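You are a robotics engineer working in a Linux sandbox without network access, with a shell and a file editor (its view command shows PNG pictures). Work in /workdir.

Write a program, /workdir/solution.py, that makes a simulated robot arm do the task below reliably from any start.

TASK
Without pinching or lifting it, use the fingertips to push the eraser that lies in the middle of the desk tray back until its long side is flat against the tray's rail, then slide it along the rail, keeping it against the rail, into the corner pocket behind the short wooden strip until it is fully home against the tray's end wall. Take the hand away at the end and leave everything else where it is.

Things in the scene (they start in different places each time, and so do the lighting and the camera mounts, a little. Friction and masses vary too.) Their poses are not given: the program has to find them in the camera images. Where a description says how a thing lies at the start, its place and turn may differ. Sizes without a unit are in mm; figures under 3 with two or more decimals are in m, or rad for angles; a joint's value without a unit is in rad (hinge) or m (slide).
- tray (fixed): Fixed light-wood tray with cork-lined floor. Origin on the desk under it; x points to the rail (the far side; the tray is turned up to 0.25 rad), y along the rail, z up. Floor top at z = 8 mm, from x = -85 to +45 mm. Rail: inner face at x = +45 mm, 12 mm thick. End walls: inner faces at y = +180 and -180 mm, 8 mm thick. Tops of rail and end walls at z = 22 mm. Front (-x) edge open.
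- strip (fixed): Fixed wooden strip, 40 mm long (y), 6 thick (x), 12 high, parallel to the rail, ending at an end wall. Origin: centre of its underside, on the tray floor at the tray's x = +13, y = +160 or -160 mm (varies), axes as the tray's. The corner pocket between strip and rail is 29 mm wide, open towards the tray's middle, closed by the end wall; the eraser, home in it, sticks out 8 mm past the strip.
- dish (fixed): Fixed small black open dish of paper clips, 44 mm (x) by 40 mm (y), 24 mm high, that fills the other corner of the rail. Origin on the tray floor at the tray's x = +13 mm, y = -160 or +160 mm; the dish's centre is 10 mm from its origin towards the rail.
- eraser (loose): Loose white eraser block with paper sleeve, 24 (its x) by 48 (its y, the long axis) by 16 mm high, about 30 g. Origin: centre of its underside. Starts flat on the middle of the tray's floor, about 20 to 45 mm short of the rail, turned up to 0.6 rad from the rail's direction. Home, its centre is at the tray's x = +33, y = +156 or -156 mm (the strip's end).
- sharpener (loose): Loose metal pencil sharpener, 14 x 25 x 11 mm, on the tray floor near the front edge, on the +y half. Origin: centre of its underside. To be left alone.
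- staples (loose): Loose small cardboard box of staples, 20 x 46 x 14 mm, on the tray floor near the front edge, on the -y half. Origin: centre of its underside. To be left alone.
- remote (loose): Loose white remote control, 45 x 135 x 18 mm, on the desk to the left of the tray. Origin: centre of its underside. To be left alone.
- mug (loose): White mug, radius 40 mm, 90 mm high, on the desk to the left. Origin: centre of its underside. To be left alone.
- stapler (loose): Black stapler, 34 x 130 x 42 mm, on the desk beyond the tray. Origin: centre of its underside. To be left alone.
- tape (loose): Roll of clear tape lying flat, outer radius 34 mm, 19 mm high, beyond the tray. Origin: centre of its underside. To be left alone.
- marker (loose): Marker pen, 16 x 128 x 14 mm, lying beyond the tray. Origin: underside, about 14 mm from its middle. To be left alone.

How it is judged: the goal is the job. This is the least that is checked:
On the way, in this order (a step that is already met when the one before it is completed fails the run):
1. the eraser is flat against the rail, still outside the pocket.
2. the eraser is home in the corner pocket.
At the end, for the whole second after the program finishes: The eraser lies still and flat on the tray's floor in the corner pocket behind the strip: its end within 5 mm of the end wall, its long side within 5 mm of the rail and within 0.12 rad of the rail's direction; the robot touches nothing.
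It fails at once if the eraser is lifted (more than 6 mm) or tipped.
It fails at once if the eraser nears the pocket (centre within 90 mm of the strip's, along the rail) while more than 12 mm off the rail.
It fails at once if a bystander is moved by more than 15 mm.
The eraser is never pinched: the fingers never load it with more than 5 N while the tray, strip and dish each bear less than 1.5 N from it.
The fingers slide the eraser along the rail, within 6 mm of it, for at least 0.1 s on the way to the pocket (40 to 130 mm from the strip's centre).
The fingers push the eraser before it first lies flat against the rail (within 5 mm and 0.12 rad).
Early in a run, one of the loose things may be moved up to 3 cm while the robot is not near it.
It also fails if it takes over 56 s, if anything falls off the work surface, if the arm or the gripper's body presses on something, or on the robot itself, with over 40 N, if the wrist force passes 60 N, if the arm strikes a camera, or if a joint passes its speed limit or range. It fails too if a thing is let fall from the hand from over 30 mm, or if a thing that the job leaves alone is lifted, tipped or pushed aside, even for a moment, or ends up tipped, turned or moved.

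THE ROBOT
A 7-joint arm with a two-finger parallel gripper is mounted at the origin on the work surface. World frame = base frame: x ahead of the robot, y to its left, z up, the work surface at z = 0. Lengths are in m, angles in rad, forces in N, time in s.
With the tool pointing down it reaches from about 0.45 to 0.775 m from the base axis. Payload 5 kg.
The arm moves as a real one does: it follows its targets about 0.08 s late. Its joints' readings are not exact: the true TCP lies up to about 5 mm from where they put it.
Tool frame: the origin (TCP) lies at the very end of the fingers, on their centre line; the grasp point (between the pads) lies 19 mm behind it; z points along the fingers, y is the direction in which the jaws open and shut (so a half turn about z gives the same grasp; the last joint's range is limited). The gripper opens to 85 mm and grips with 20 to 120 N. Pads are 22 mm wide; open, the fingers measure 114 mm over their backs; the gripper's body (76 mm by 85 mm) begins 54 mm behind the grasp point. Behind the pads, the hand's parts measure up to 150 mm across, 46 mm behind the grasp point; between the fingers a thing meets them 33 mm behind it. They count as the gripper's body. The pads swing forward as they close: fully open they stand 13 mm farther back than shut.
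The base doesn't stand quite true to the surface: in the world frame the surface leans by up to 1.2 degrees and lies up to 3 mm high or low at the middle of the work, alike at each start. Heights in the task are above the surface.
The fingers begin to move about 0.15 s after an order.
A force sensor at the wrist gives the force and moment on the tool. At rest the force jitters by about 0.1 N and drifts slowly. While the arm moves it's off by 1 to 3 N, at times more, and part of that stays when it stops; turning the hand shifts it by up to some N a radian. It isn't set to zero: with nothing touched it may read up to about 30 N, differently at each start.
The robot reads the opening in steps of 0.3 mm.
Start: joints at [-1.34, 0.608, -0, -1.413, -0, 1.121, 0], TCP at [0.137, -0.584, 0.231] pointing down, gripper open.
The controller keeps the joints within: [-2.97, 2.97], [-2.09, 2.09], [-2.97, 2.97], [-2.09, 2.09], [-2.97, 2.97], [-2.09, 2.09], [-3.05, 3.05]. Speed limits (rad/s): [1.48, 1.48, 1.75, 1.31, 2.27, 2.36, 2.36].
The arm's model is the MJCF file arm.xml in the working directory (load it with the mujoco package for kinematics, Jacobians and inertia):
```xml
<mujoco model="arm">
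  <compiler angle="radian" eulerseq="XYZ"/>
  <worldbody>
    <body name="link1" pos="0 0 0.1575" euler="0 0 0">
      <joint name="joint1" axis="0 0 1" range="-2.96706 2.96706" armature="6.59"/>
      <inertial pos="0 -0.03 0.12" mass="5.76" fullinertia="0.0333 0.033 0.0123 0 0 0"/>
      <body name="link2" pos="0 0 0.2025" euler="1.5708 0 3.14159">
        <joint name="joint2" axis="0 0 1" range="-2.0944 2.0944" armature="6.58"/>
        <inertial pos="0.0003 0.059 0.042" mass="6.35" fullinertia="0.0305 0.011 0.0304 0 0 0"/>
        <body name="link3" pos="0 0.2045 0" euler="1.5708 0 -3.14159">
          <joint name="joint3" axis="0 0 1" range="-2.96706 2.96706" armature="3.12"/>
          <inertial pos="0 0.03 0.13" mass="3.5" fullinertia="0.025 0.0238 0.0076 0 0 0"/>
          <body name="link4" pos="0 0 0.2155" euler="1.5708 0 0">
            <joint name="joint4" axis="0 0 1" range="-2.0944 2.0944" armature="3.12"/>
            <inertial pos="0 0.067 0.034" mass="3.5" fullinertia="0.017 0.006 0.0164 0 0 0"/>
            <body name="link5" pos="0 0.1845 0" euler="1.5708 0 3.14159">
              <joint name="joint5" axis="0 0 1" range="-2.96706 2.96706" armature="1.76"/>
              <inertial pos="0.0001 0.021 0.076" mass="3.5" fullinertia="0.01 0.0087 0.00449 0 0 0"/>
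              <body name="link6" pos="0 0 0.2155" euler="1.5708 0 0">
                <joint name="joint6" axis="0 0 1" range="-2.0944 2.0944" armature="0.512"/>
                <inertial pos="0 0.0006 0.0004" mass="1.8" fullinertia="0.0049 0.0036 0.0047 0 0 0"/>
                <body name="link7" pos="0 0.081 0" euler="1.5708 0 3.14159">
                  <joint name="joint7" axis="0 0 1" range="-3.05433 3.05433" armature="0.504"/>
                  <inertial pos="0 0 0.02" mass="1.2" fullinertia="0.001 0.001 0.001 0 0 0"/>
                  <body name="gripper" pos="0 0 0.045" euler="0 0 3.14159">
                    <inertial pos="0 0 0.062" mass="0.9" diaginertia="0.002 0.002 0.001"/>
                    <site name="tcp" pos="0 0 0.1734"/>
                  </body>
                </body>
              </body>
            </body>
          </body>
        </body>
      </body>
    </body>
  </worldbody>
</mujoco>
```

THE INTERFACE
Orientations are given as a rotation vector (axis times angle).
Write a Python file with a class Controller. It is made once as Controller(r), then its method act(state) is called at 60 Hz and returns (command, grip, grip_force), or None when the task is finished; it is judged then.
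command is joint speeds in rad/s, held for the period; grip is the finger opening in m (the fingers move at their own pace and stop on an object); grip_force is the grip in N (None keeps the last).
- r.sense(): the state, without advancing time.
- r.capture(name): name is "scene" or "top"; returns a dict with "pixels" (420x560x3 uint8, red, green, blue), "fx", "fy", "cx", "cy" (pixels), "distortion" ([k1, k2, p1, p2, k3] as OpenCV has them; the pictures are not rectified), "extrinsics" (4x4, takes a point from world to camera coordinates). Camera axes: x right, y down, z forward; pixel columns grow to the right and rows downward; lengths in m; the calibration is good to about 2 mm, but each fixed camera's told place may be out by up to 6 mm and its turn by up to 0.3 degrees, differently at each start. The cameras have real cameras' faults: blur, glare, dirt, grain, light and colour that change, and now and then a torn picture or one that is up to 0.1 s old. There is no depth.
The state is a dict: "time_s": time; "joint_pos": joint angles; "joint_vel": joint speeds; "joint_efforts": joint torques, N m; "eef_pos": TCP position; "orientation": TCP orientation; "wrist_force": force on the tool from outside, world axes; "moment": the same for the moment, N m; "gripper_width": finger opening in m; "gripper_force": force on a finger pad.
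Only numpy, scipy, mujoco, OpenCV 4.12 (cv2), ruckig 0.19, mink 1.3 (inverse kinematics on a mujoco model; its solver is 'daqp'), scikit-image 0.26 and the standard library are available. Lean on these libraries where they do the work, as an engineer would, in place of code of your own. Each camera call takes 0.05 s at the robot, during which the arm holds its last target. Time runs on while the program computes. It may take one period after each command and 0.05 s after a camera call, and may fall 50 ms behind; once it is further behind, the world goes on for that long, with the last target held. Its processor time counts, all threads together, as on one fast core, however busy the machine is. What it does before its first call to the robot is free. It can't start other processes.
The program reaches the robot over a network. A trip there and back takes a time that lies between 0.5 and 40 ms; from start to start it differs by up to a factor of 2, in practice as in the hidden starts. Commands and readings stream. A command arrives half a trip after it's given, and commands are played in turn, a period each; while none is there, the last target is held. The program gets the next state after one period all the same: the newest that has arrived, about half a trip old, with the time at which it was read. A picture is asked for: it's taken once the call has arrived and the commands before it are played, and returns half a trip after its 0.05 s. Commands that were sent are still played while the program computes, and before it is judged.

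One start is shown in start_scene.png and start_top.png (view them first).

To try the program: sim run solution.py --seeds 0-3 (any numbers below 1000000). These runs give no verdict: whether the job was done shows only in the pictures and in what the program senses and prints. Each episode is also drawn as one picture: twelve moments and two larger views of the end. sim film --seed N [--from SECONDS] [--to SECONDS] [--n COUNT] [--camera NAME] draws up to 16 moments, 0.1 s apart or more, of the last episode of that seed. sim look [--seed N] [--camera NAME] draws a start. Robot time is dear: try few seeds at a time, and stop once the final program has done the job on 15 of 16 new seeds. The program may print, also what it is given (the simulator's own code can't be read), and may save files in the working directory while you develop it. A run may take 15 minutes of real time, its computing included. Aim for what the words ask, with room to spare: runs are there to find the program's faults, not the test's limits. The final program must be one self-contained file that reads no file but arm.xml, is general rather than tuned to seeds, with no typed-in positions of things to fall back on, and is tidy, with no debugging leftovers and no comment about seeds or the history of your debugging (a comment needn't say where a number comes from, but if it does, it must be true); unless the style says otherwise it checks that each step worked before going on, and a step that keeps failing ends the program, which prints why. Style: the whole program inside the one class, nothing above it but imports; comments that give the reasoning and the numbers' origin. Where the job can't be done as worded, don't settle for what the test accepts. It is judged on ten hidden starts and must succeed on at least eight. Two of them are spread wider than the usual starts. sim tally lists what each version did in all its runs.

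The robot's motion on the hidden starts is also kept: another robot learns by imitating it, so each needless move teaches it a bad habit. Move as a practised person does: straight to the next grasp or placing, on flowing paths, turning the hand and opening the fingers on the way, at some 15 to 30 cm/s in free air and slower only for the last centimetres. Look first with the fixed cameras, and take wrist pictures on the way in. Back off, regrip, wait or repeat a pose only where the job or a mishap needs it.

View /workdir/start_scene.png

View /workdir/start_top.png

```bash
cd /workdir; ls -la; sim --help; sim run --help; sim look --help; nproc
```

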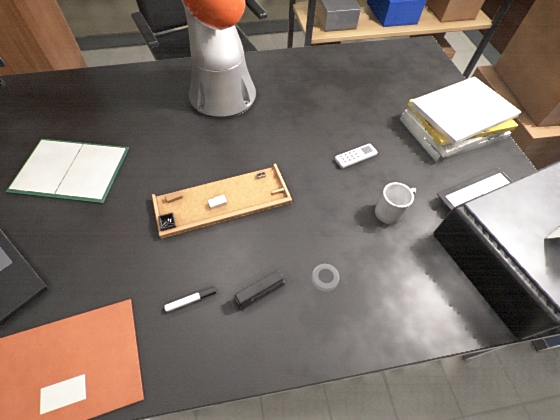

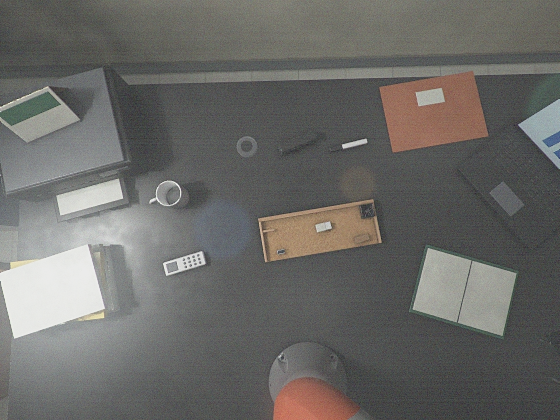

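```text
total 768
drwxr-xr-x  3 agent agent   4096 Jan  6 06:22 .
drwxr-xr-x 23 root  root    4096 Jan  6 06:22 ..
-rw-r--r--  1 agent agent   2247 Jan  1  1970 arm.xml
drwxr-xr-x  2 agent agent   4096 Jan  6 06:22 pics
-rw-r--r--  1 agent agent 333434 Jan  1  1970 start_scene.png
-rw-r--r--  1 agent agent 433906 Jan  1  1970 start_top.png
usage: sim [-h] {run,look,film,tally} ...

positional arguments:
  {run,look,film,tally}

options:
  -h, --help            show this help message and exit
usage: sim run [-h] [--seeds SEEDS] [--film] program

positional arguments:
  program

options:
  -h, --help     show this help message and exit
  --seeds SEEDS
  --film
usage: sim look [-h] [--seed SEED] [--camera CAMERA]

options:
  -h, --help       show this help message and exit
  --seed SEED
  --camera CAMERA
4
```

```bash
cd /workdir; mkdir -p dev data; cat > dev/grab.py <<'E'
import numpy as np, pickle, time, os
class Controller:
    def __init__(s,r):
        s.r=r; out=[]
        for i in range(4):
            for n in ("top","scene"):
                c=r.capture(n); c['name']=n; c['t']=r.sense()['time_s']; out.append(c)
        st=r.sense(); print(st)
        for c in out[:2]: print({k:v for k,v in c.items() if k!='pixels'})
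        print([c['t'] for c in out])
        k=len(os.listdir('/workdir/data'))
        pickle.dump(out,open('/workdir/data/g%02d_%d.pkl'%(k,int(abs(out[0]['extrinsics'][0,3])*1e6)),'wb'))
    def act(s,st): return None
E
sim run dev/grab.py --seeds 0-1; ls data pics; sim film --help
```

```text
seed 0: ran (1.75 s)
  peaks (forces smoothed over 0.04 s; joint_speed as a share of its limit): {'wrist_N': 0.03, 'joint_speed': 0.0}
  printed:
    {'time_s': 0.45, 'joint_pos': array([-1.34000180e+00,  6.07797673e-01,  1.34953569e-06, -1.41320257e+00,
            1.05507869e-06,  1.12059621e+00, -6.91609692e-07]), 'joint_vel': array([-0.00021162, -0.00060319, -0.00022351, -0.00074688,  0.00045491,
           -0.00163235,  0.00113578]), 'joint_efforts': array([-2.06777394e-01, -5.89440053e+01, -6.79284353e-01,  2.35134362e+01,
           -6.56676458e-01,  8.01221192e-02, -8.15696780e-04]), 'eef_pos': array([ 0.13724886, -0.58407887,  0.23132157]), 'orientation': array([-2.46244503e+00,  1.95088329e+00,  2.99500086e-06]), 'wrist_force': array([  6.98251852,  13.48730491, -22.58450367]), 'moment': array([ 0.46004895, -0.02874691,  0.13272006]), 'gripper_force': 0.0, 'gripper_width': 0.085347}
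    {'fx': 361.2816666666667, 'fy': 361.2816666666667, 'cx': 279.5, 'cy': 209.5, 'distortion': array([-0.,  0.,  0.,  0.,  0.]), 'extrinsics': array([[-0.00741028, -0.99977393,  0.01992936,  0.06344699],
           [-0.98901345,  0.00438509, -0.14776051,  0.55384712],
           [ 0.14763971, -0.02080535, -0.98882236,  1.1019957 ],
           [ 0.        ,  0.        ,  0.        ,  1.        ]]), 'name': 'top', 't': 0.0583}
    {'fx': 344.45250000000004, 'fy': 343.56, 'cx': 272.12375, 'cy': 211.46875, 'distortion': array([-0.05142,  0.05377, -0.00019,  0.00067, -0.01749]), 'extrinsics': array([[ 0.17409681,  0.98465816, -0.01177283, -0.16771357],
           [ 0.84426179, -0.15540583, -0.51290453, -0.42653541],
           [-0.5068652 ,  0.07935569, -0.85836493,  1.25498174],
           [ 0.        ,  0.        ,  0.        ,  1.        ]]), 'name': 'scene', 't': 0.1083}
    [0.0583, 0.1083, 0.1667, 0.225, 0.2833, 0.3333, 0.3917, 0.45]
seed 1: ran (1.75 s)
  peaks (forces smoothed over 0.04 s; joint_speed as a share of its limit): {'wrist_N': 0.03, 'joint_speed': 0.0}
  printed:
    {'time_s': 0.45, 'joint_pos': array([-1.33999809e+00,  6.07798154e-01, -5.89328991e-07, -1.41320244e+00,
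           -7.27409160e-07,  1.12060097e+00, -4.26098861e-06]), 'joint_vel': array([-0.00105947, -0.0009599 ,  0.00062002, -0.00094133, -0.00115663,
            0.00024253,  0.00037922]), 'joint_efforts': array([-2.01051693e-01, -5.89522537e+01, -6.77484420e-01,  2.35242858e+01,
           -6.38546352e-01,  7.34426789e-02,  5.73998061e-03]), 'eef_pos': array([ 0.13724917, -0.58407733,  0.23132132]), 'orientation': array([-2.46245051e+00,  1.95087467e+00,  1.19395325e-05]), 'wrist_force': array([  2.04081764, -12.75289199,  -5.73151094]), 'moment': array([ 0.02551418, -0.02542079,  0.05346433]), 'gripper_force': 0.0, 'gripper_width': 0.085347}
    {'fx': 361.2816666666667, 'fy': 361.2816666666667, 'cx': 279.5, 'cy': 209.5, 'distortion': array([-0.,  0.,  0.,  0.,  0.]), 'extrinsics': array([[-0.02001615, -0.99969872,  0.01420631,  0.08529774],
           [-0.98747665,  0.01754341, -0.15678678,  0.54832085],
           [ 0.15649031, -0.01716667, -0.9875303 ,  1.12018643],
           [ 0.        ,  0.        ,  0.        ,  1.        ]]), 'name': 'top', 't': 0.0583}
    {'fx': 344.45250000000004, 'fy': 343.56, 'cx': 272.12375, 'cy': 211.46875, 'distortion': array([-0.05142,  0.05377, -0.00019,  0.00067, -0.01749]), 'extrinsics': array([[ 0.23014339,  0.97311369, -0.00915261, -0.20698578],
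           [ 0.82186276, -0.19939149, -0.53365217, -0.41303647],
           [-0.52112918,  0.11529433, -0.84565453,  1.23081127],
           [ 0.        ,  0.        ,  0.        ,  1.        ]]), 'name': 'scene', 't': 0.1083}
    [0.0583, 0.1083, 0.1667, 0.225, 0.2833, 0.3333, 0.3917, 0.45]
2 run
data:
g00_63446.pkl
g01_85297.pkl

pics:
usage: sim film [-h] [--seed SEED] [--from START] [--to STOP] [--n N]
                [--camera CAMERA]

options:
  -h, --help       show this help message and exit
  --seed SEED
  --from START
  --to STOP
  --n N
  --camera CAMERA
```

```bash
cd /workdir; sed -i '/print/d' dev/grab.py; sed -i 's/^        k=len/        k=len/' dev/grab.py; cat dev/grab.py; sim run dev/grab.py --seeds 2-11 | grep seed; ls data pics
cat > dev/view.py <<'E'
import numpy as np,pickle,glob,cv2
def proj(c,P):
    E=c['extrinsics'];K=np.array([[c['fx'],0,c['cx']],[0,c['fy'],c['cy']],[0,0,1]])
    return cv2.projectPoints(np.asarray(P,float).reshape(-1,3),cv2.Rodrigues(E[:3,:3])[0],E[:3,3],K,c['distortion'])[0].reshape(-1,2)
fs=sorted(glob.glob('data/*.pkl'))
for name,i in(('top',0),('scene',1)):
    T=[]
    for f in fs:
        c=pickle.load(open(f,'rb'))[i]
        u,v=proj(c,[0.6,0,0])[0].astype(int)
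        T.append(cv2.resize(c['pixels'][v-65:v+65,u-110:u+110,::-1],None,fx=2.5,fy=2.5,interpolation=cv2.INTER_CUBIC))
        print(f,-c['extrinsics'][:3,:3].T@c['extrinsics'][:3,3])
    cv2.imwrite(f'dev/{name}.png',np.vstack([np.hstack(T[k:k+3]) for k in range(0,12,3)]))
E
python3 dev/view.py
```

```text
import numpy as np, pickle, time, os
class Controller:
    def __init__(s,r):
        s.r=r; out=[]
        for i in range(4):
            for n in ("top","scene"):
                c=r.capture(n); c['name']=n; c['t']=r.sense()['time_s']; out.append(c)
        k=len(os.listdir('/workdir/data'))
        pickle.dump(out,open('/workdir/data/g%02d_%d.pkl'%(k,int(abs(out[0]['extrinsics'][0,3])*1e6)),'wb'))
    def act(s,st): return None
seed 2: ran (1.73 s)
seed 3: ran (1.74 s)
seed 4: ran (1.73 s)
seed 5: ran (1.73 s)
seed 6: ran (1.73 s)
seed 7: ran (1.73 s)
seed 8: ran (1.73 s)
seed 9: ran (1.72 s)
seed 10: ran (1.72 s)
seed 11: ran (1.72 s)
data:
g00_63446.pkl
g01_85297.pkl
g02_52393.pkl
g03_73089.pkl
g04_71442.pkl
g05_72399.pkl
g06_50260.pkl
g07_67441.pkl
g08_39280.pkl
g09_81934.pkl
g10_42958.pkl
g11_84831.pkl

pics:
data/g00_63446.pkl [0.38553409 0.08393138 1.17025025]
data/g01_85297.pkl [0.36786305 0.09488249 1.19097573]
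data/g02_52393.pkl [0.37925137 0.11193203 1.19606717]
data/g03_73089.pkl [0.39227229 0.09515396 1.19738457]
data/g04_71442.pkl [0.37788746 0.10656242 1.18190323]
data/g05_72399.pkl [0.36889138 0.08184322 1.19460967]
data/g06_50260.pkl [0.40503235 0.08061447 1.18499723]
data/g07_67441.pkl [0.36478499 0.08516714 1.1751406 ]
data/g08_39280.pkl [0.39984811 0.10327256 1.18695107]
data/g09_81934.pkl [0.37819155 0.09427275 1.19576127]
data/g10_42958.pkl [0.40458672 0.08535557 1.20172424]
data/g11_84831.pkl [0.37474051 0.08693287 1.20173074]
data/g00_63446.pkl [ 1.02541251e+00 -7.35502789e-04  8.56485908e-01]
data/g01_85297.pkl [ 1.02850738 -0.02284082  0.81852886]
data/g02_52393.pkl [1.04483306 0.00516396 0.84229888]
data/g03_73089.pkl [ 1.04404574 -0.0102512   0.84384714]
data/g04_71442.pkl [ 1.03185467 -0.01319383  0.84263348]
data/g05_72399.pkl [1.04162179 0.01482088 0.84301394]
data/g06_50260.pkl [ 1.02713344 -0.00666814  0.84914667]
data/g07_67441.pkl [ 1.01996873 -0.01862154  0.81772368]
data/g08_39280.pkl [ 1.05902885 -0.00222906  0.81741091]
data/g09_81934.pkl [1.03317374 0.00579777 0.82914079]
data/g10_42958.pkl [1.02869515 0.00388219 0.84054038]
data/g11_84831.pkl [1.02026859 0.01540919 0.8411835 ]
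```

View /workdir/dev/top.png

View /workdir/dev/scene.png

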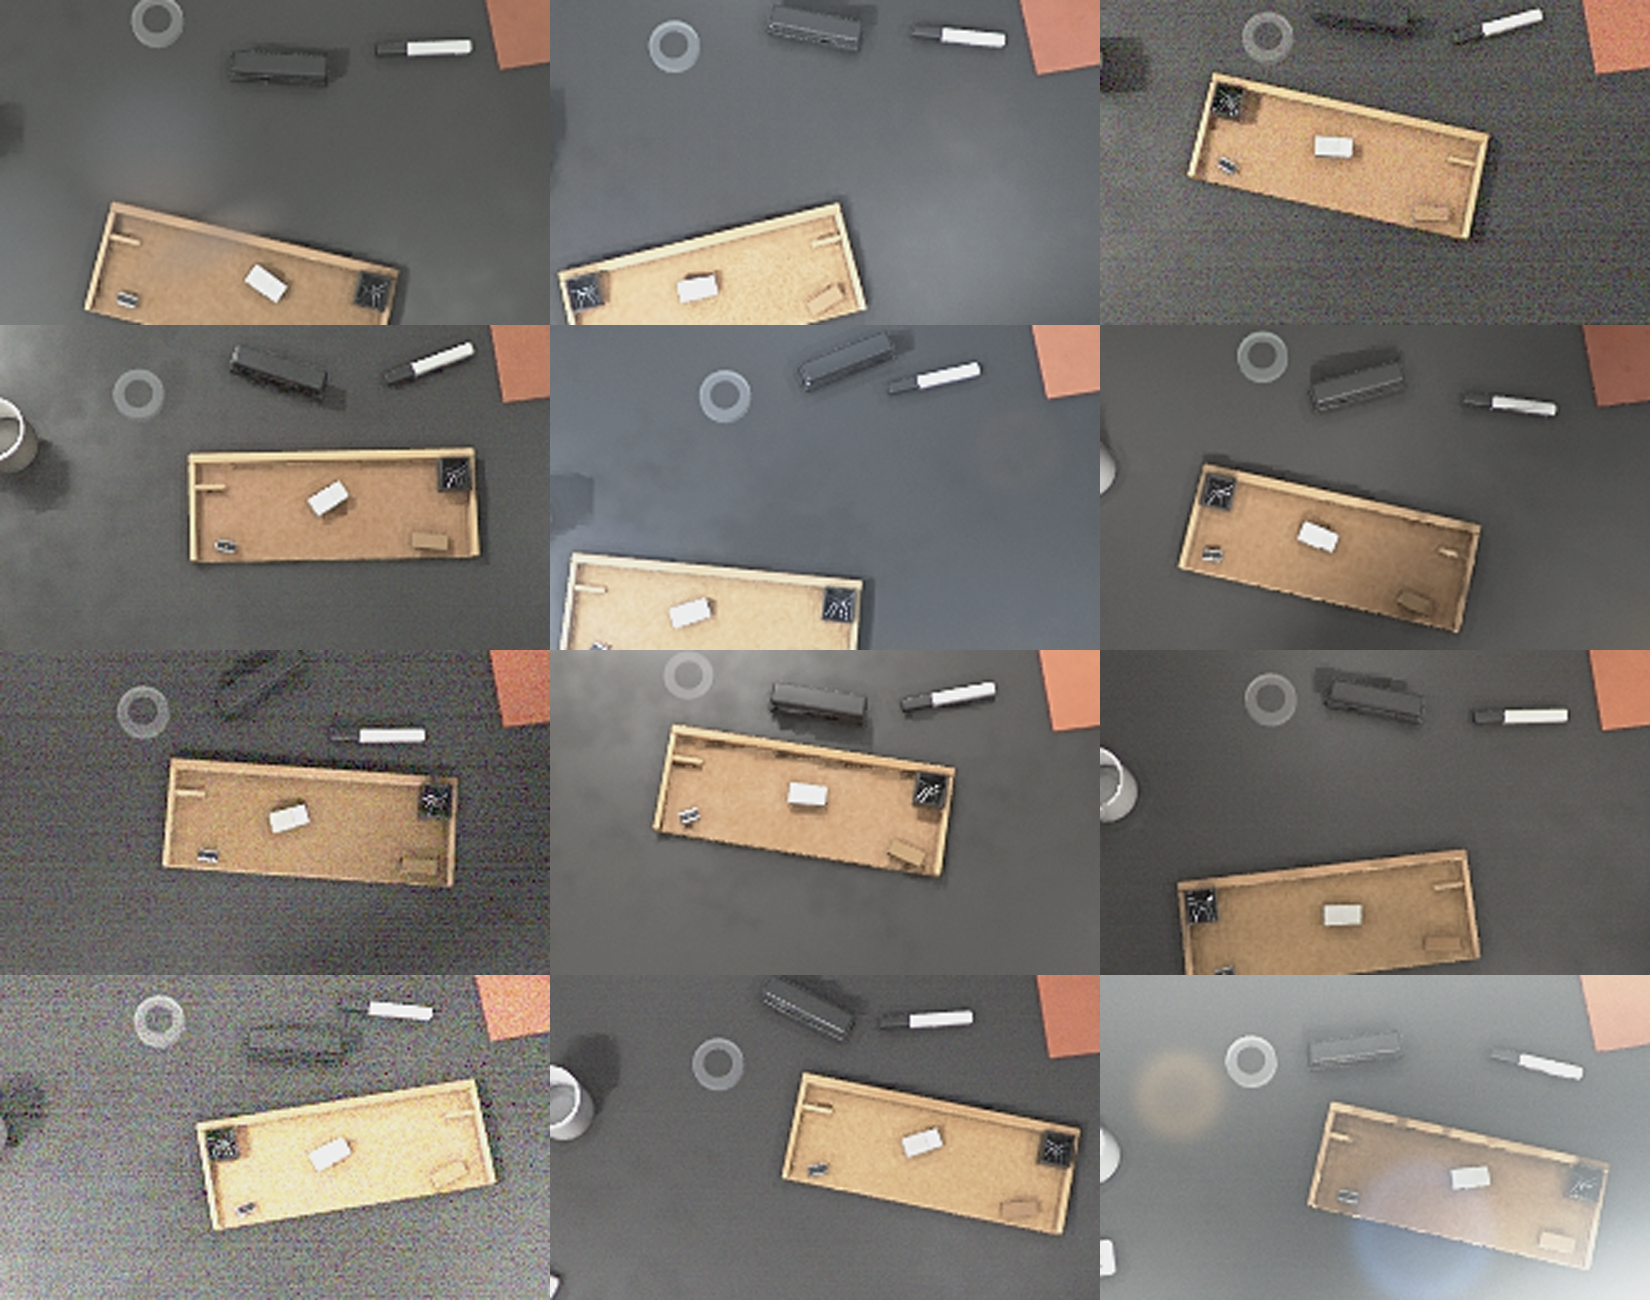

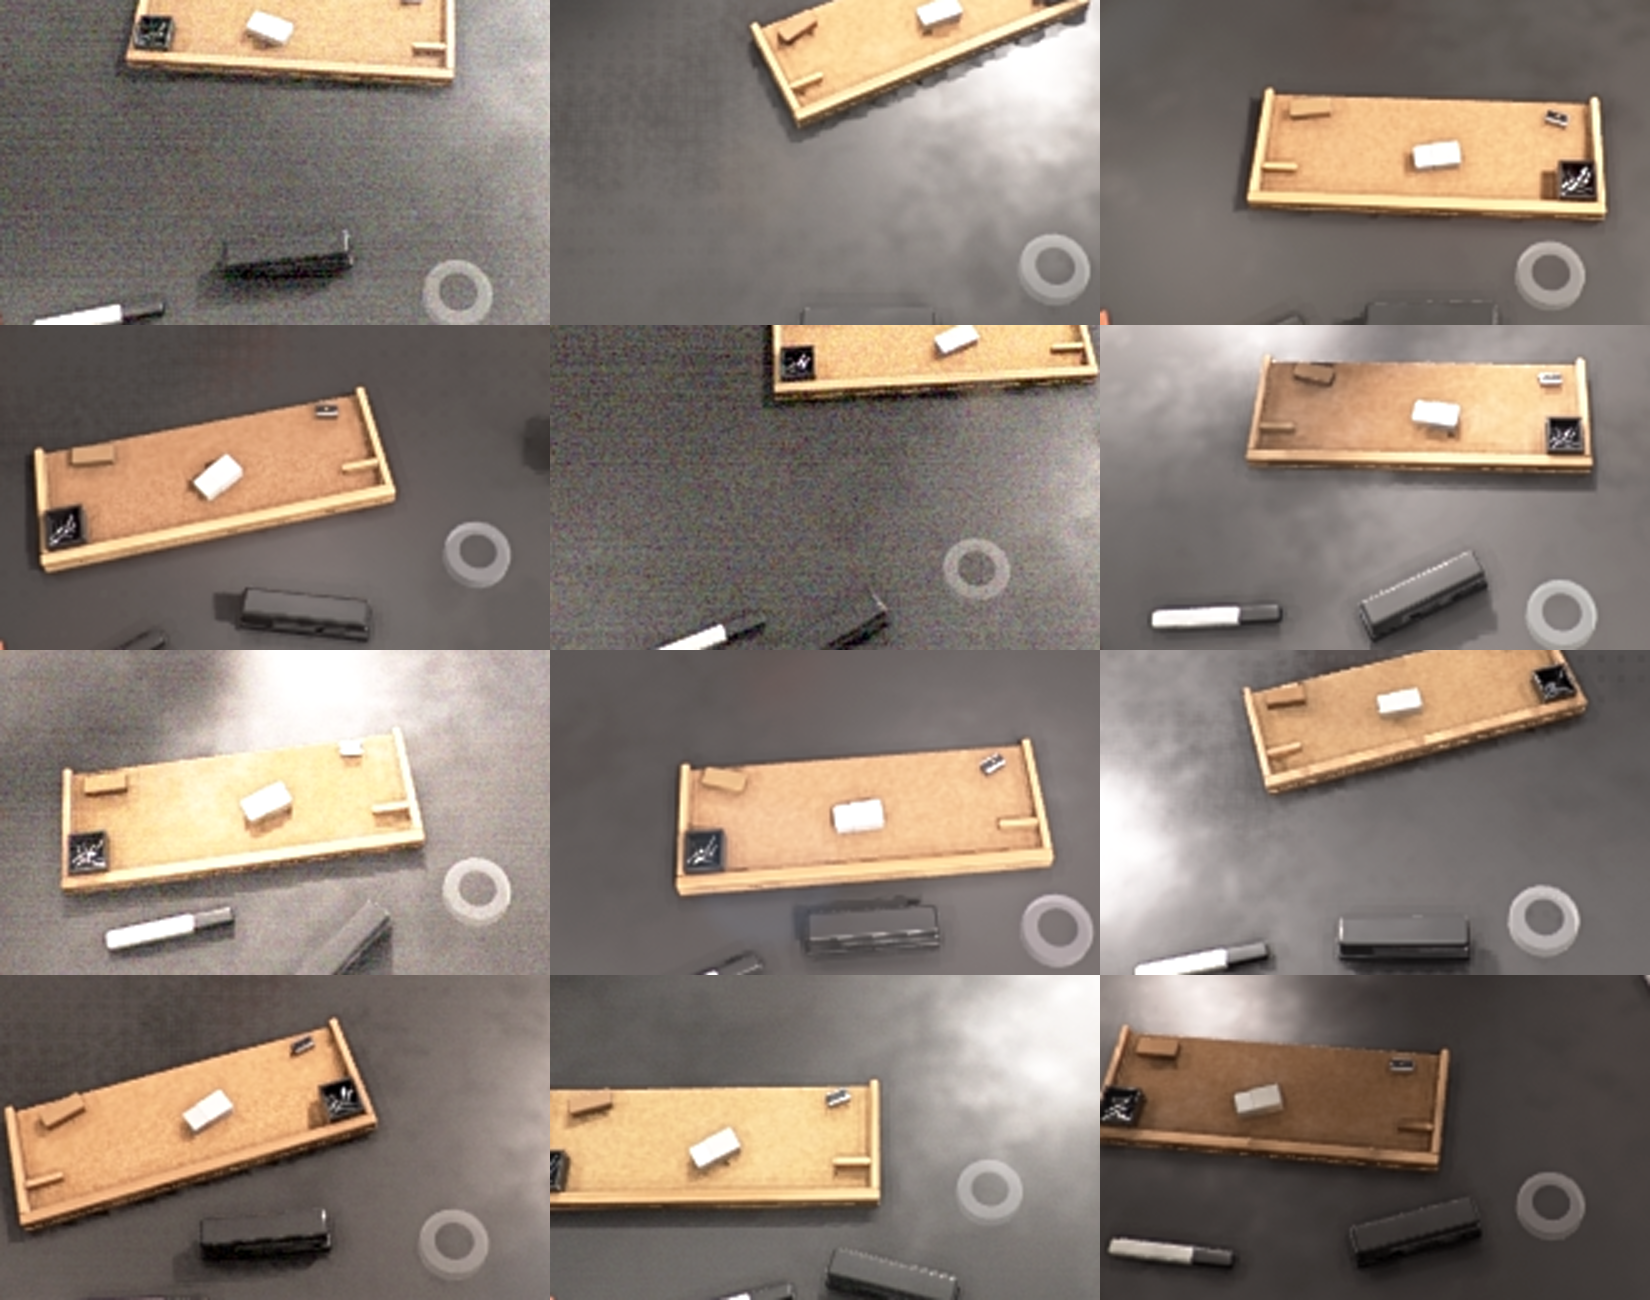

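```bash
cd /workdir; cat > dev/vis.py <<'E'
import cv2, numpy as np
from scipy.ndimage import map_coordinates, gaussian_filter1d
from scipy.optimize import least_squares
from scipy.spatial.transform import Rotation
class Vis:
    FLOOR, WALL_TOP = 0.008, 0.022
    FRONT, RAIL, BACK = -0.085, 0.045, 0.057
    END, OUTER_END = 0.180, 0.188
    HALF = np.array([0.012, 0.024]); TOP = 0.024
    @staticmethod
    def frame(position, rotvec):
        T = np.eye(4)
        T[:3, :3] = cv2.Rodrigues(np.array(rotvec, float))[0]
        T[:3, 3] = position
        return T
    @staticmethod
    def project(shot, view, points):
        p = points @ view[:3, :3].T + view[:3, 3]
        x, y = p[..., 0] / p[..., 2], p[..., 1] / p[..., 2]
        k1, k2, p1, p2, k3 = shot["distortion"]
        r2 = x * x + y * y
        k = 1 + r2 * (k1 + r2 * (k2 + r2 * k3))
        u = x * k + 2 * p1 * x * y + p2 * (r2 + 2 * x * x)
        v = y * k + 2 * p2 * x * y + p1 * (r2 + 2 * y * y)
        return np.stack([shot["fx"] * u + shot["cx"], shot["fy"] * v + shot["cy"]], -1)
    @staticmethod
    def woodiness(shot):
        return shot["pixels"] @ np.float32([1, 0, -0.7])
    @staticmethod
    def whiteness(shot):
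        return shot["pixels"] @ np.float32([-0.5, 0, 1])
    def plan_view(self, shot, view, image, xs, ys, z):
        grid = np.stack(np.broadcast_arrays(xs[:, None], ys[None, :], z), -1)
        return cv2.remap(image, self.project(shot, view, grid).astype(np.float32), None, cv2.INTER_LINEAR, borderMode=cv2.BORDER_REPLICATE)
    @staticmethod
    def match_box(plan, xs, ys, half, margin, yaws):
        step = xs[1] - xs[0]
        c, s = np.abs(np.cos(yaws)), np.abs(np.sin(yaws))
        a, b = half + margin
        nx, ny = int(np.max(a * c + b * s) / step) + 1, int(np.max(a * s + b * c) / step) + 1
        x, y = np.mgrid[-nx:nx + 1, -ny:ny + 1] * step
        best = (-np.inf, None)
        for yaw in yaws:
            c, s = np.cos(yaw), np.sin(yaw)
            out = np.maximum(np.abs(c * x + s * y) - half[0], np.abs(c * y - s * x) - half[1])
            inside, ring = out < 0, (out >= 0) & (out < margin)
            kernel = np.float32(inside / inside.sum() - ring / ring.sum())
            _, score, _, (j, i) = cv2.minMaxLoc(cv2.matchTemplate(plan, kernel, cv2.TM_CCORR))
            if score > best[0]:
                best = (score, np.array([xs[i + nx], ys[j + ny], yaw]))
        return best
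    def find_edges(self, shot, view, image, points, outward, reach):
        uv = self.project(shot, view, points)
        along = self.project(shot, view, points + 1e-3 * np.cross([0, 0, 1], outward)) - uv
        along /= np.linalg.norm(along, axis=1, keepdims=True)
        normal = np.stack([along[:, 1], -along[:, 0]], 1)
        normal *= np.sign(np.sum(normal * (self.project(shot, view, points + 1e-3 * outward) - uv), 1))[:, None]
        steps = np.arange(-reach - 2, reach + 2.01, 0.25)
        at = uv[:, None, None] + steps[:, None, None] * normal[:, None, None] + np.array([-1., 0, 1])[:, None] * along[:, None, None]
        profile = map_coordinates(image, [at[..., 1], at[..., 0]], order=1, mode="nearest").mean(2)
        fall = -gaussian_filter1d(profile, 2.5, order=1, axis=1) * 4
        k = 8 + fall[:, 8:-8].argmax(1)
        a, b, c = (fall[np.arange(len(k)), k + d] for d in (-1, 0, 1))
        shift = steps[k] + 0.25 * np.clip(0.5 * (a - c) / np.minimum(a - 2 * b + c, -1e-6), -1, 1)
        return uv + shift[:, None] * normal, normal, b
    def tray_outline(self, view):
        eye = np.linalg.inv(view)[:3, 3]
        points, outward = [], []
        for n, dist, top in (((1, 0, 0), self.BACK, self.WALL_TOP), ((-1, 0, 0), -self.FRONT, self.FLOOR),
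                             ((0, 1, 0), self.OUTER_END, self.WALL_TOP), ((0, -1, 0), self.OUTER_END, self.WALL_TOP)):
            n = np.array(n, float)
            span = np.linspace(-0.168, 0.168, 36)[:, None] * [0, 1, 0] if n[0] else np.linspace(-0.072, 0.044, 14)[:, None] * [1, 0, 0]
            points.append(span + dist * n + [0, 0, 0 if eye @ n > dist else top])
            outward.append(np.tile(n, (len(span), 1)))
        return np.vstack(points), np.vstack(outward)
    def find_tray(self, shots):
        xs, ys = np.arange(0.2, 0.95, 0.005), np.arange(-0.55, 0.55, 0.005)
        wood = [self.woodiness(s) for s in shots]
        plan = sum(self.plan_view(s, s["extrinsics"], w, xs, ys, 0.012) for s, w in zip(shots, wood))
        score, (x, y, yaw) = self.match_box(plan, xs, ys, np.array([(self.BACK - self.FRONT) / 2, self.OUTER_END]), 0.02, np.arange(-0.44, 0.45, 0.04))
        mid = (self.BACK + self.FRONT) / 2
        start = np.r_[x - mid * np.cos(yaw), y - mid * np.sin(yaw), np.zeros(3), yaw, np.zeros(12), 0,0]
        spread = np.r_[1, 1, 0.004, 0.012, 0.012, 1, ([0.003] * 3 + [0.0025] * 3) * 2, .5,.5]
        def unpack(p):
            tray = self.frame(p[:3], [p[3], p[4], 0]) @ self.frame(np.zeros(3), [0, 0, p[5]])
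            return tray, [self.frame(e[:3], e[3:]) @ s["extrinsics"] @ tray for s, e in zip(shots, p[6:18].reshape(2, 6))]
        def misses(p):
            return [np.sum((self.project(s, v, o[0]) - e[0]) * e[1], 1) + b for s, v, o, e, b in zip(shots, unpack(p)[1], outlines, edges, p[18:])]
        p = start
        for reach in (5, 2):
            views = unpack(p)[1]
            outlines = [self.tray_outline(v) for v in views]
            edges = [self.find_edges(s, v, w, *o, reach) for s, v, w, o in zip(shots, views, wood, outlines)]
            p = least_squares(lambda p: np.r_[np.concatenate(misses(p)) / 0.5, (p - start) / spread], p, loss="soft_l1", x_scale=np.minimum(spread,.01), max_nfev=8, ftol=1e-3).x
        self.dbg=(score,p,misses(p),edges)
        return unpack(p)
    def eraser_outline(self, view, pose):
        eye = np.linalg.inv(view)[:3, 3]
        R = self.frame(np.zeros(3), [0, 0, pose[2]])[:3, :3]
        points, outward = [], []
        for axis, count in ((0, 9), (1, 4)):
            for sign in (1, -1):
                n = sign * np.eye(3)[axis]
                span = np.linspace(-1, 1, count)[:, None] * np.eye(3)[1 - axis] * (self.HALF[1 - axis] - 0.005)
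                seen = (eye - np.r_[pose[:2], 0]) @ R @ n > self.HALF[axis]
                points.append(span + n * self.HALF[axis] + [0, 0, self.FLOOR if seen else self.TOP])
                outward.append(np.tile(n, (count, 1)))
        return np.vstack(points), np.vstack(outward)
    def find_eraser(self, shot, view, ys=(-0.13,0.13)):
        white = self.whiteness(shot)
        xs, ys = np.arange(-0.1, 0.075, 0.002), np.arange(*ys, 0.002)
        plan = self.plan_view(shot, view, white, xs, ys, 0.02)
        on_tray = ((xs > self.FRONT) & (xs < self.BACK))[:, None] & (np.abs(ys) < self.OUTER_END)
        plan[~on_tray] = np.median(plan[on_tray])
        score, pose = self.match_box(plan, xs, ys, self.HALF+.001, 0.008, np.arange(-1.5, 1.6, 0.15))
        def place(p): return self.frame([p[0], p[1], 0], [0, 0, p[2]])
        p=np.r_[pose,0]
        for reach in (2.5, 1.5):
            points, outward = self.eraser_outline(view, p)
            found, normal, strength = self.find_edges(shot, view @ place(p), white, points, outward, reach)
            f=lambda p: np.r_[np.sum((self.project(shot, view @ place(p), points) - found) * normal, 1)+p[3], p[3]]
            p = least_squares(f, p, loss="soft_l1", f_scale=0.3, x_scale=[.003,.003,.1,1], max_nfev=8,ftol=1e-3).x
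        self.dbg2=(score,pose,f(p),found,strength)
        return p
if __name__=='__main__':
    import pickle,glob,time
    np.set_printoptions(precision=2,suppress=True,linewidth=200)
    v=Vis();T=[]
    for f in sorted(glob.glob('data/g*.pkl')):
        d=pickle.load(open(f,'rb'))
        for k in range(4):
            sh=d[2*k:2*k+2];t=time.process_time()
            tray,views=v.find_tray(sh);t1=time.process_time()
            sc,p,m,e=v.dbg
            es=[];sc2=[];row=[]
            for s,w,ee in zip(sh,views,e):
                es.append(v.find_eraser(s,w)*[1e3,1e3,57.3,1]);sc2+=[v.dbg2[0],np.mean(abs(v.dbg2[2])<.6)]
                if k==0:
                    u0=v.project(s,w,np.array([-.014,0,.01])).astype(int)-[80,45]
                    im=cv2.resize(s['pixels'][u0[1]:u0[1]+90,u0[0]:u0[0]+160,::-1],None,fx=3,fy=3,interpolation=cv2.INTER_CUBIC)
                    for q in np.vstack([ee[0],v.dbg2[3]]): im[int((q[1]-u0[1]+.5)*3),int((q[0]-u0[0]+.5)*3)]=(255,0,0)
                    T.append(im)
            print(f[5:8],int(sc),p[:3]*1e3,p[3:6]*57.3,p[18:],np.array([np.mean(abs(x)<.7) for x in m]),'|',*es,np.array(sc2),'%.2f %.2f'%(t1-t,time.process_time()-t1))
    cv2.imwrite('dev/fit.png',np.vstack([np.hstack(T[k:k+4]) for k in range(0,24,4)]))
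E
OMP_NUM_THREADS=1 OPENBLAS_NUM_THREADS=1 python3 dev/vis.py
```

View /workdir/dev/fit.png

```text
g00 113 [447.29  44.99   5.49] [ -0.94  -0.73 -13.96] [ 0.02 -0.19] [1.  0.9] | [  1.49 -27.88 -21.93   0.14] [ -2.24 -28.17 -20.78  -0.65] [78.24  1.   73.91  0.96] 0.22 0.08
g00 115 [447.3   45.04   5.55] [ -0.88  -0.97 -13.93] [ 0.03 -0.25] [1.   0.86] | [  1.52 -27.81 -21.92   0.14] [ -1.89 -27.97 -21.07  -0.72] [78.37  1.   77.08  0.96] 0.20 0.07
g00 116 [439.61  46.61   7.67] [ -2.57  -6.05 -13.87] [ 0.   -0.02] [1.   0.98] | [  2.13 -27.98 -21.94   0.12] [  6.35 -28.6  -22.72  -0.79] [78.94  1.   77.32  0.96] 0.16 0.08
g00 115 [438.95  46.7    7.08] [ -2.57  -6.01 -13.82] [ 0.   -0.02] [1.   0.99] | [  2.09 -28.01 -21.98   0.12] [  5.92 -28.46 -22.84  -0.83] [79.16  1.   78.82  0.96] 0.17 0.08
g01 131 [445.2  154.06  -0.41] [ 0.   -5.5  13.06] [ 0.1  -0.04] [1.   0.89] | [-6.08 17.46 -2.75  0.27] [-4.06 20.12 -2.22 -0.82] [67.14  1.   73.7   0.96] 0.20 0.08
g01 130 [445.24 154.04  -0.37] [ 0.01 -5.48 13.06] [ 0.1  -0.04] [1.   0.89] | [-6.09 17.46 -2.71  0.27] [-4.1  20.12 -2.21 -0.82] [66.49  1.   73.5   0.96] 0.20 0.08
g01 139 [448.14 152.94  -1.27] [ 0.51 -5.66 12.84] [ 0.34 -0.43] [1. 1.] | [-6.05 17.75 -2.66  0.3 ] [-3.51 17.81 -2.41 -1.08] [66.91  1.   85.29  0.96] 0.20 0.08
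g01 138 [446.9  153.48  -1.65] [ 0.4  -5.95 12.91] [ 0.3  -0.22] [1.   0.94] | [-6.02 17.64 -2.7   0.28] [-3.58 18.26 -2.31 -0.97] [67.38  1.   81.68  0.96] 0.20 0.08
g02 144 [618.69  51.61  10.74] [ -0.49  -0.37 -11.69] [-0.16 -0.91] [1.   0.81] | [-4.64 10.22  8.76 -0.17] [-7.36  9.6  10.12 -0.85] [80.24  1.   93.12  0.67] 0.17 0.07
g02 142 [618.6   51.48   9.92] [ -0.52  -0.31 -11.7 ] [-0.15 -0.76] [1.   0.89] | [-4.43 10.31  8.93 -0.19] [-7.72  9.58 10.24 -0.8 ] [78.13  1.   92.63  0.67] 0.19 0.07
g02 140 [618.52  51.49   9.93] [ -0.52  -0.29 -11.68] [-0.16 -0.75] [1.   0.89] | [-4.48 10.32  9.12 -0.2 ] [-7.71  9.6  10.22 -0.8 ] [78.56  1.   92.3   0.67] 0.18 0.07
g02 130 [618.72  51.44   9.63] [ -0.48  -0.29 -11.7 ] [-0.15 -0.59] [1.   0.93] | [-4.39 10.38  9.2  -0.23] [-7.65  9.64 10.16 -0.67] [76.76  1.   83.66  0.67] 0.15 0.06
g03 137 [591.99 -68.16   6.3 ] [-0.8  -0.53  2.39] [ 0.02 -0.23] [1. 1.] | [-5.24  4.98 31.21  0.01] [-6.9   6.56 31.13 -0.11] [83.55  1.   90.01  1.  ] 0.15 0.07
g03 138 [592.1  -68.13   6.46] [-0.81 -0.52  2.39] [ 0.02 -0.23] [1. 1.] | [-5.28  4.94 31.25  0.02] [-6.91  6.54 31.21 -0.09] [83.61  1.   89.78  1.  ] 0.16 0.07
g03 129 [592.73 -67.88   7.54] [-0.84 -0.47  2.4 ] [ 0.01 -0.14] [1. 1.] | [-5.27  4.98 31.28  0.01] [-6.91  6.36 31.21  0.12] [83.76  1.   72.78  1.  ] 0.14 0.07
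g03 138 [592.09 -68.15   6.49] [-0.79 -0.51  2.39] [ 0.02 -0.24] [1. 1.] | [-5.26  5.   31.24  0.01] [-6.92  6.55 31.17 -0.11] [83.38  1.   89.97  1.  ] 0.17 0.07
g04 151 [438.76 151.94   1.45] [-1.08 -5.43 -6.44] [ 0.35 -0.58] [1. 1.] | [-4.55 29.11 23.64  0.24] [-1.08 29.55 26.38 -0.93] [57.23  1.   83.43  0.96] 0.18 0.07
g04 130 [439.8  152.23   1.29] [-0.4  -1.83 -6.26] [ 0.11 -0.88] [1.  0.7] | [-5.04 29.09 23.62  0.19] [-4.47 29.3  24.76 -0.77] [56.73  1.   63.89  0.96] 0.16 0.07
g04 151 [438.92 151.89   1.53] [-1.03 -4.95 -6.43] [ 0.36 -0.75] [1. 1.] | [-4.7  29.12 23.62  0.25] [-1.47 29.57 26.36 -0.94] [57.25  1.   84.2   0.96] 0.19 0.07
g04 152 [438.8  151.99   1.48] [-1.1  -5.3  -6.43] [ 0.35 -0.63] [1.   0.99] | [-4.59 29.11 23.58  0.24] [-1.3  29.58 26.15 -0.94] [57.46  1.   83.95  0.96] 0.20 0.07
g05 118 [532.81  60.44   2.98] [ -0.4   -1.23 -12.23] [ 0.01 -2.15] [1.   0.92] | [-4.62 17.69 -8.33  0.07] [-4.1  16.79 -7.75 -0.84] [83.97  1.   84.29  0.78] 0.19 0.07
g05 119 [532.8   60.36   2.94] [ -0.31  -1.25 -12.22] [ 0.02 -2.21] [1.   0.92] | [-4.61 17.71 -8.32  0.07] [-4.16 16.9  -7.86 -0.88] [84.08  1.   86.13  0.74] 0.19 0.07
g05 111 [532.78  60.41   3.09] [ -0.36  -1.76 -12.14] [ 0.01 -2.25] [1.   0.92] | [-4.54 17.74 -8.37  0.05] [-3.69 17.41 -8.19 -1.18] [83.39  1.   90.02  0.74] 0.19 0.06
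g05 111 [532.85  60.37   2.82] [ -0.34  -1.27 -12.22] [ 0.01 -2.01] [1.   0.86] | [-4.56 17.7  -8.36  0.01] [-4.5  16.78 -7.62 -0.75] [80.08  1.   80.2   0.89] 0.18 0.06
g06 115 [601.19 -42.45  -1.18] [-1.47  0.55 -3.34] [ 0.11 -0.41] [1.   0.86] | [-11.46  28.47  20.32  -0.01] [-15.45  32.77  20.83  -0.27] [81.69  1.   67.32  0.96] 0.16 0.07
g06 130 [604.29 -39.07   8.42] [-1.11 -3.4  -3.21] [ 0.01 -0.76] [1.   0.81] | [-10.87  28.71  19.85   0.07] [-11.25  27.92  21.2   -0.65] [79.29  1.   85.67  0.93] 0.17 0.07
g06 137 [603.33 -38.63   8.21] [-0.8  -1.9  -3.37] [ 0.07 -1.68] [1.   0.99] | [-10.93  28.59  19.69   0.04] [-10.77  27.26  20.9   -0.86] [81.92  1.   93.77  0.93] 0.18 0.07
g06 135 [603.23 -38.82   8.33] [-0.86 -2.25 -3.34] [ 0.08 -1.72] [1.   0.98] | [-10.85  28.81  19.76   0.05] [-10.39  27.46  20.94  -0.98] [80.26  1.   94.92  0.89] 0.17 0.07
g07 137 [631.74  31.04   5.14] [-1.17 -0.21 -7.84] [-0.13 -0.16] [1. 1.] | [-7.11 -3.28  2.34 -0.1 ] [-9.   -3.31  4.17  0.11] [78.9   1.   74.67  1.  ] 0.15 0.07
g07 113 [631.93  31.11   5.2 ] [-1.14 -0.02 -7.85] [-0.12  0.12] [1. 1.] | [-7.12 -3.27  2.38 -0.11] [-8.95 -3.41  4.12  0.32] [78.97  1.   46.97  1.  ] 0.15 0.07
g07 137 [631.76  31.04   5.13] [-1.17 -0.21 -7.85] [-0.12 -0.15] [1. 1.] | [-7.1  -3.27  2.34 -0.1 ] [-8.99 -3.31  4.19  0.12] [78.78  1.   74.17  1.  ] 0.13 0.06
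g07 136 [631.76  31.03   5.16] [-1.17 -0.21 -7.85] [-0.12 -0.15] [1. 1.] | [-7.11 -3.28  2.37 -0.09] [-9.   -3.3   4.2   0.12] [78.63  1.   73.78  1.  ] 0.12 0.05
g08 130 [470.51  62.31   0.62] [ 0.08 -6.42  8.02] [ 0.35 -0.26] [1.   0.97] | [ -8.12 -18.46  -5.47   0.02] [ -5.74 -16.79  -4.46  -1.07] [67.37  1.   80.36  0.67] 0.13 0.05
g08 127 [469.22  62.51   1.76] [ 0.11 -6.62  8.02] [ 0.22 -0.13] [1.   0.97] | [ -8.1  -18.45  -5.5    0.  ] [ -5.66 -16.82  -4.45  -1.06] [63.72  1.   80.02  0.67] 0.12 0.05
g08 124 [469.21  62.5    1.75] [ 0.11 -6.62  8.02] [ 0.22 -0.13] [1.   0.97] | [ -8.1  -18.43  -5.57   0.  ] [ -5.66 -16.84  -4.42  -1.06] [59.19  1.   80.05  0.67] 0.12 0.05
g08 124 [469.25  62.5    1.75] [ 0.11 -6.62  8.02] [ 0.22 -0.13] [1.   0.97] | [ -8.12 -18.43  -5.54   0.01] [ -5.66 -16.82  -4.39  -1.06] [59.36  1.   80.01  0.67] 0.12 0.06
g09 135 [581.95 -86.66   5.96] [ 0.09 -6.33  7.93] [ 0.23 -0.28] [0.99 0.99] | [-10.36  20.02  19.03   0.26] [-8.64 19.57 21.72 -0.93] [59.28  1.   88.51  0.89] 0.17 0.05
g09 136 [582.12 -86.68   5.83] [ 0.05 -6.34  7.96] [ 0.23 -0.28] [1.   0.99] | [-10.42  20.11  20.77   0.27] [-8.64 19.54 21.82 -0.93] [57.91  1.   88.71  0.81] 0.13 0.07
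g09 136 [582.24 -86.8    5.44] [ 0.11 -6.35  7.93] [ 0.25 -0.27] [0.98 0.99] | [-10.3   20.05  19.6    0.24] [-8.64 19.6  21.76 -0.93] [59.76  1.   88.61  0.85] 0.13 0.05
g09 133 [585.81 -86.84   6.71] [ 0.01 -5.61  7.93] [ 0.27 -0.46] [1. 1.] | [-10.42  19.95  19.72   0.25] [-8.89 19.5  21.12 -0.86] [56.82  1.   87.98  0.89] 0.13 0.05
g10 156 [ 599.6  -134.38    8.25] [ -1.93  -5.09 -10.09] [-0.02 -0.6 ] [1.   0.98] | [-2.02 14.6  29.62  0.08] [-0.31 12.93 32.58 -0.96] [74.88  1.   86.07  0.67] 0.12 0.05
g10 156 [ 599.6  -134.38    8.13] [ -1.93  -5.06 -10.09] [-0.01 -0.6 ] [1.   0.98] | [-2.02 14.61 29.47  0.07] [-0.33 12.93 32.57 -0.96] [74.8   1.   86.05  0.67] 0.12 0.05
g10 157 [ 599.59 -134.49    7.76] [ -1.93  -5.12 -10.08] [-0.  -0.6] [1.   0.98] | [-2.   14.58 29.53  0.08] [-0.3  13.03 32.53 -0.99] [74.76  1.   86.56  0.67] 0.13 0.06
g10 156 [ 599.62 -134.36    8.33] [ -1.92  -5.08 -10.09] [-0.01 -0.6 ] [1.   0.98] | [-2.03 14.59 29.66  0.08] [-0.33 12.93 32.6  -0.96] [74.77  1.   86.16  0.67] 0.16 0.08
g11 67 [ 550.13 -106.83   10.68] [ -1.71  -4.12 -13.3 ] [-0.08 -1.13] [1.   0.85] | [ -0.79 -13.85  18.6   -0.  ] [  0.22 -14.19  21.38  -1.28] [39.38  1.   53.63  0.67] 0.16 0.06
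g11 92 [ 549.98 -106.5     8.86] [ -1.38  -3.83 -13.29] [ 0.08 -1.35] [1.   0.97] | [ -0.83 -13.86  18.44   0.09] [ -0.32 -13.74  21.44  -1.21] [34.91  1.   84.47  0.67] 0.14 0.05
g11 73 [ 549.09 -107.3     6.2 ] [ -2.57  -4.71 -13.29] [ 0.19 -0.49] [1.   0.99] | [ -1.19 -14.06  18.5    0.29] [  1.3  -14.94  22.24  -1.23] [19.22  1.   66.31  0.67] 0.12 0.05
g11 73 [ 547.28 -107.47    6.61] [ -2.48  -6.65 -13.23] [ 0.17 -0.12] [1.   0.93] | [ -0.74 -13.58  17.94   0.37] [  1.96 -14.47  22.49  -1.21] [17.08  1.   69.29  0.67] 0.12 0.06
```

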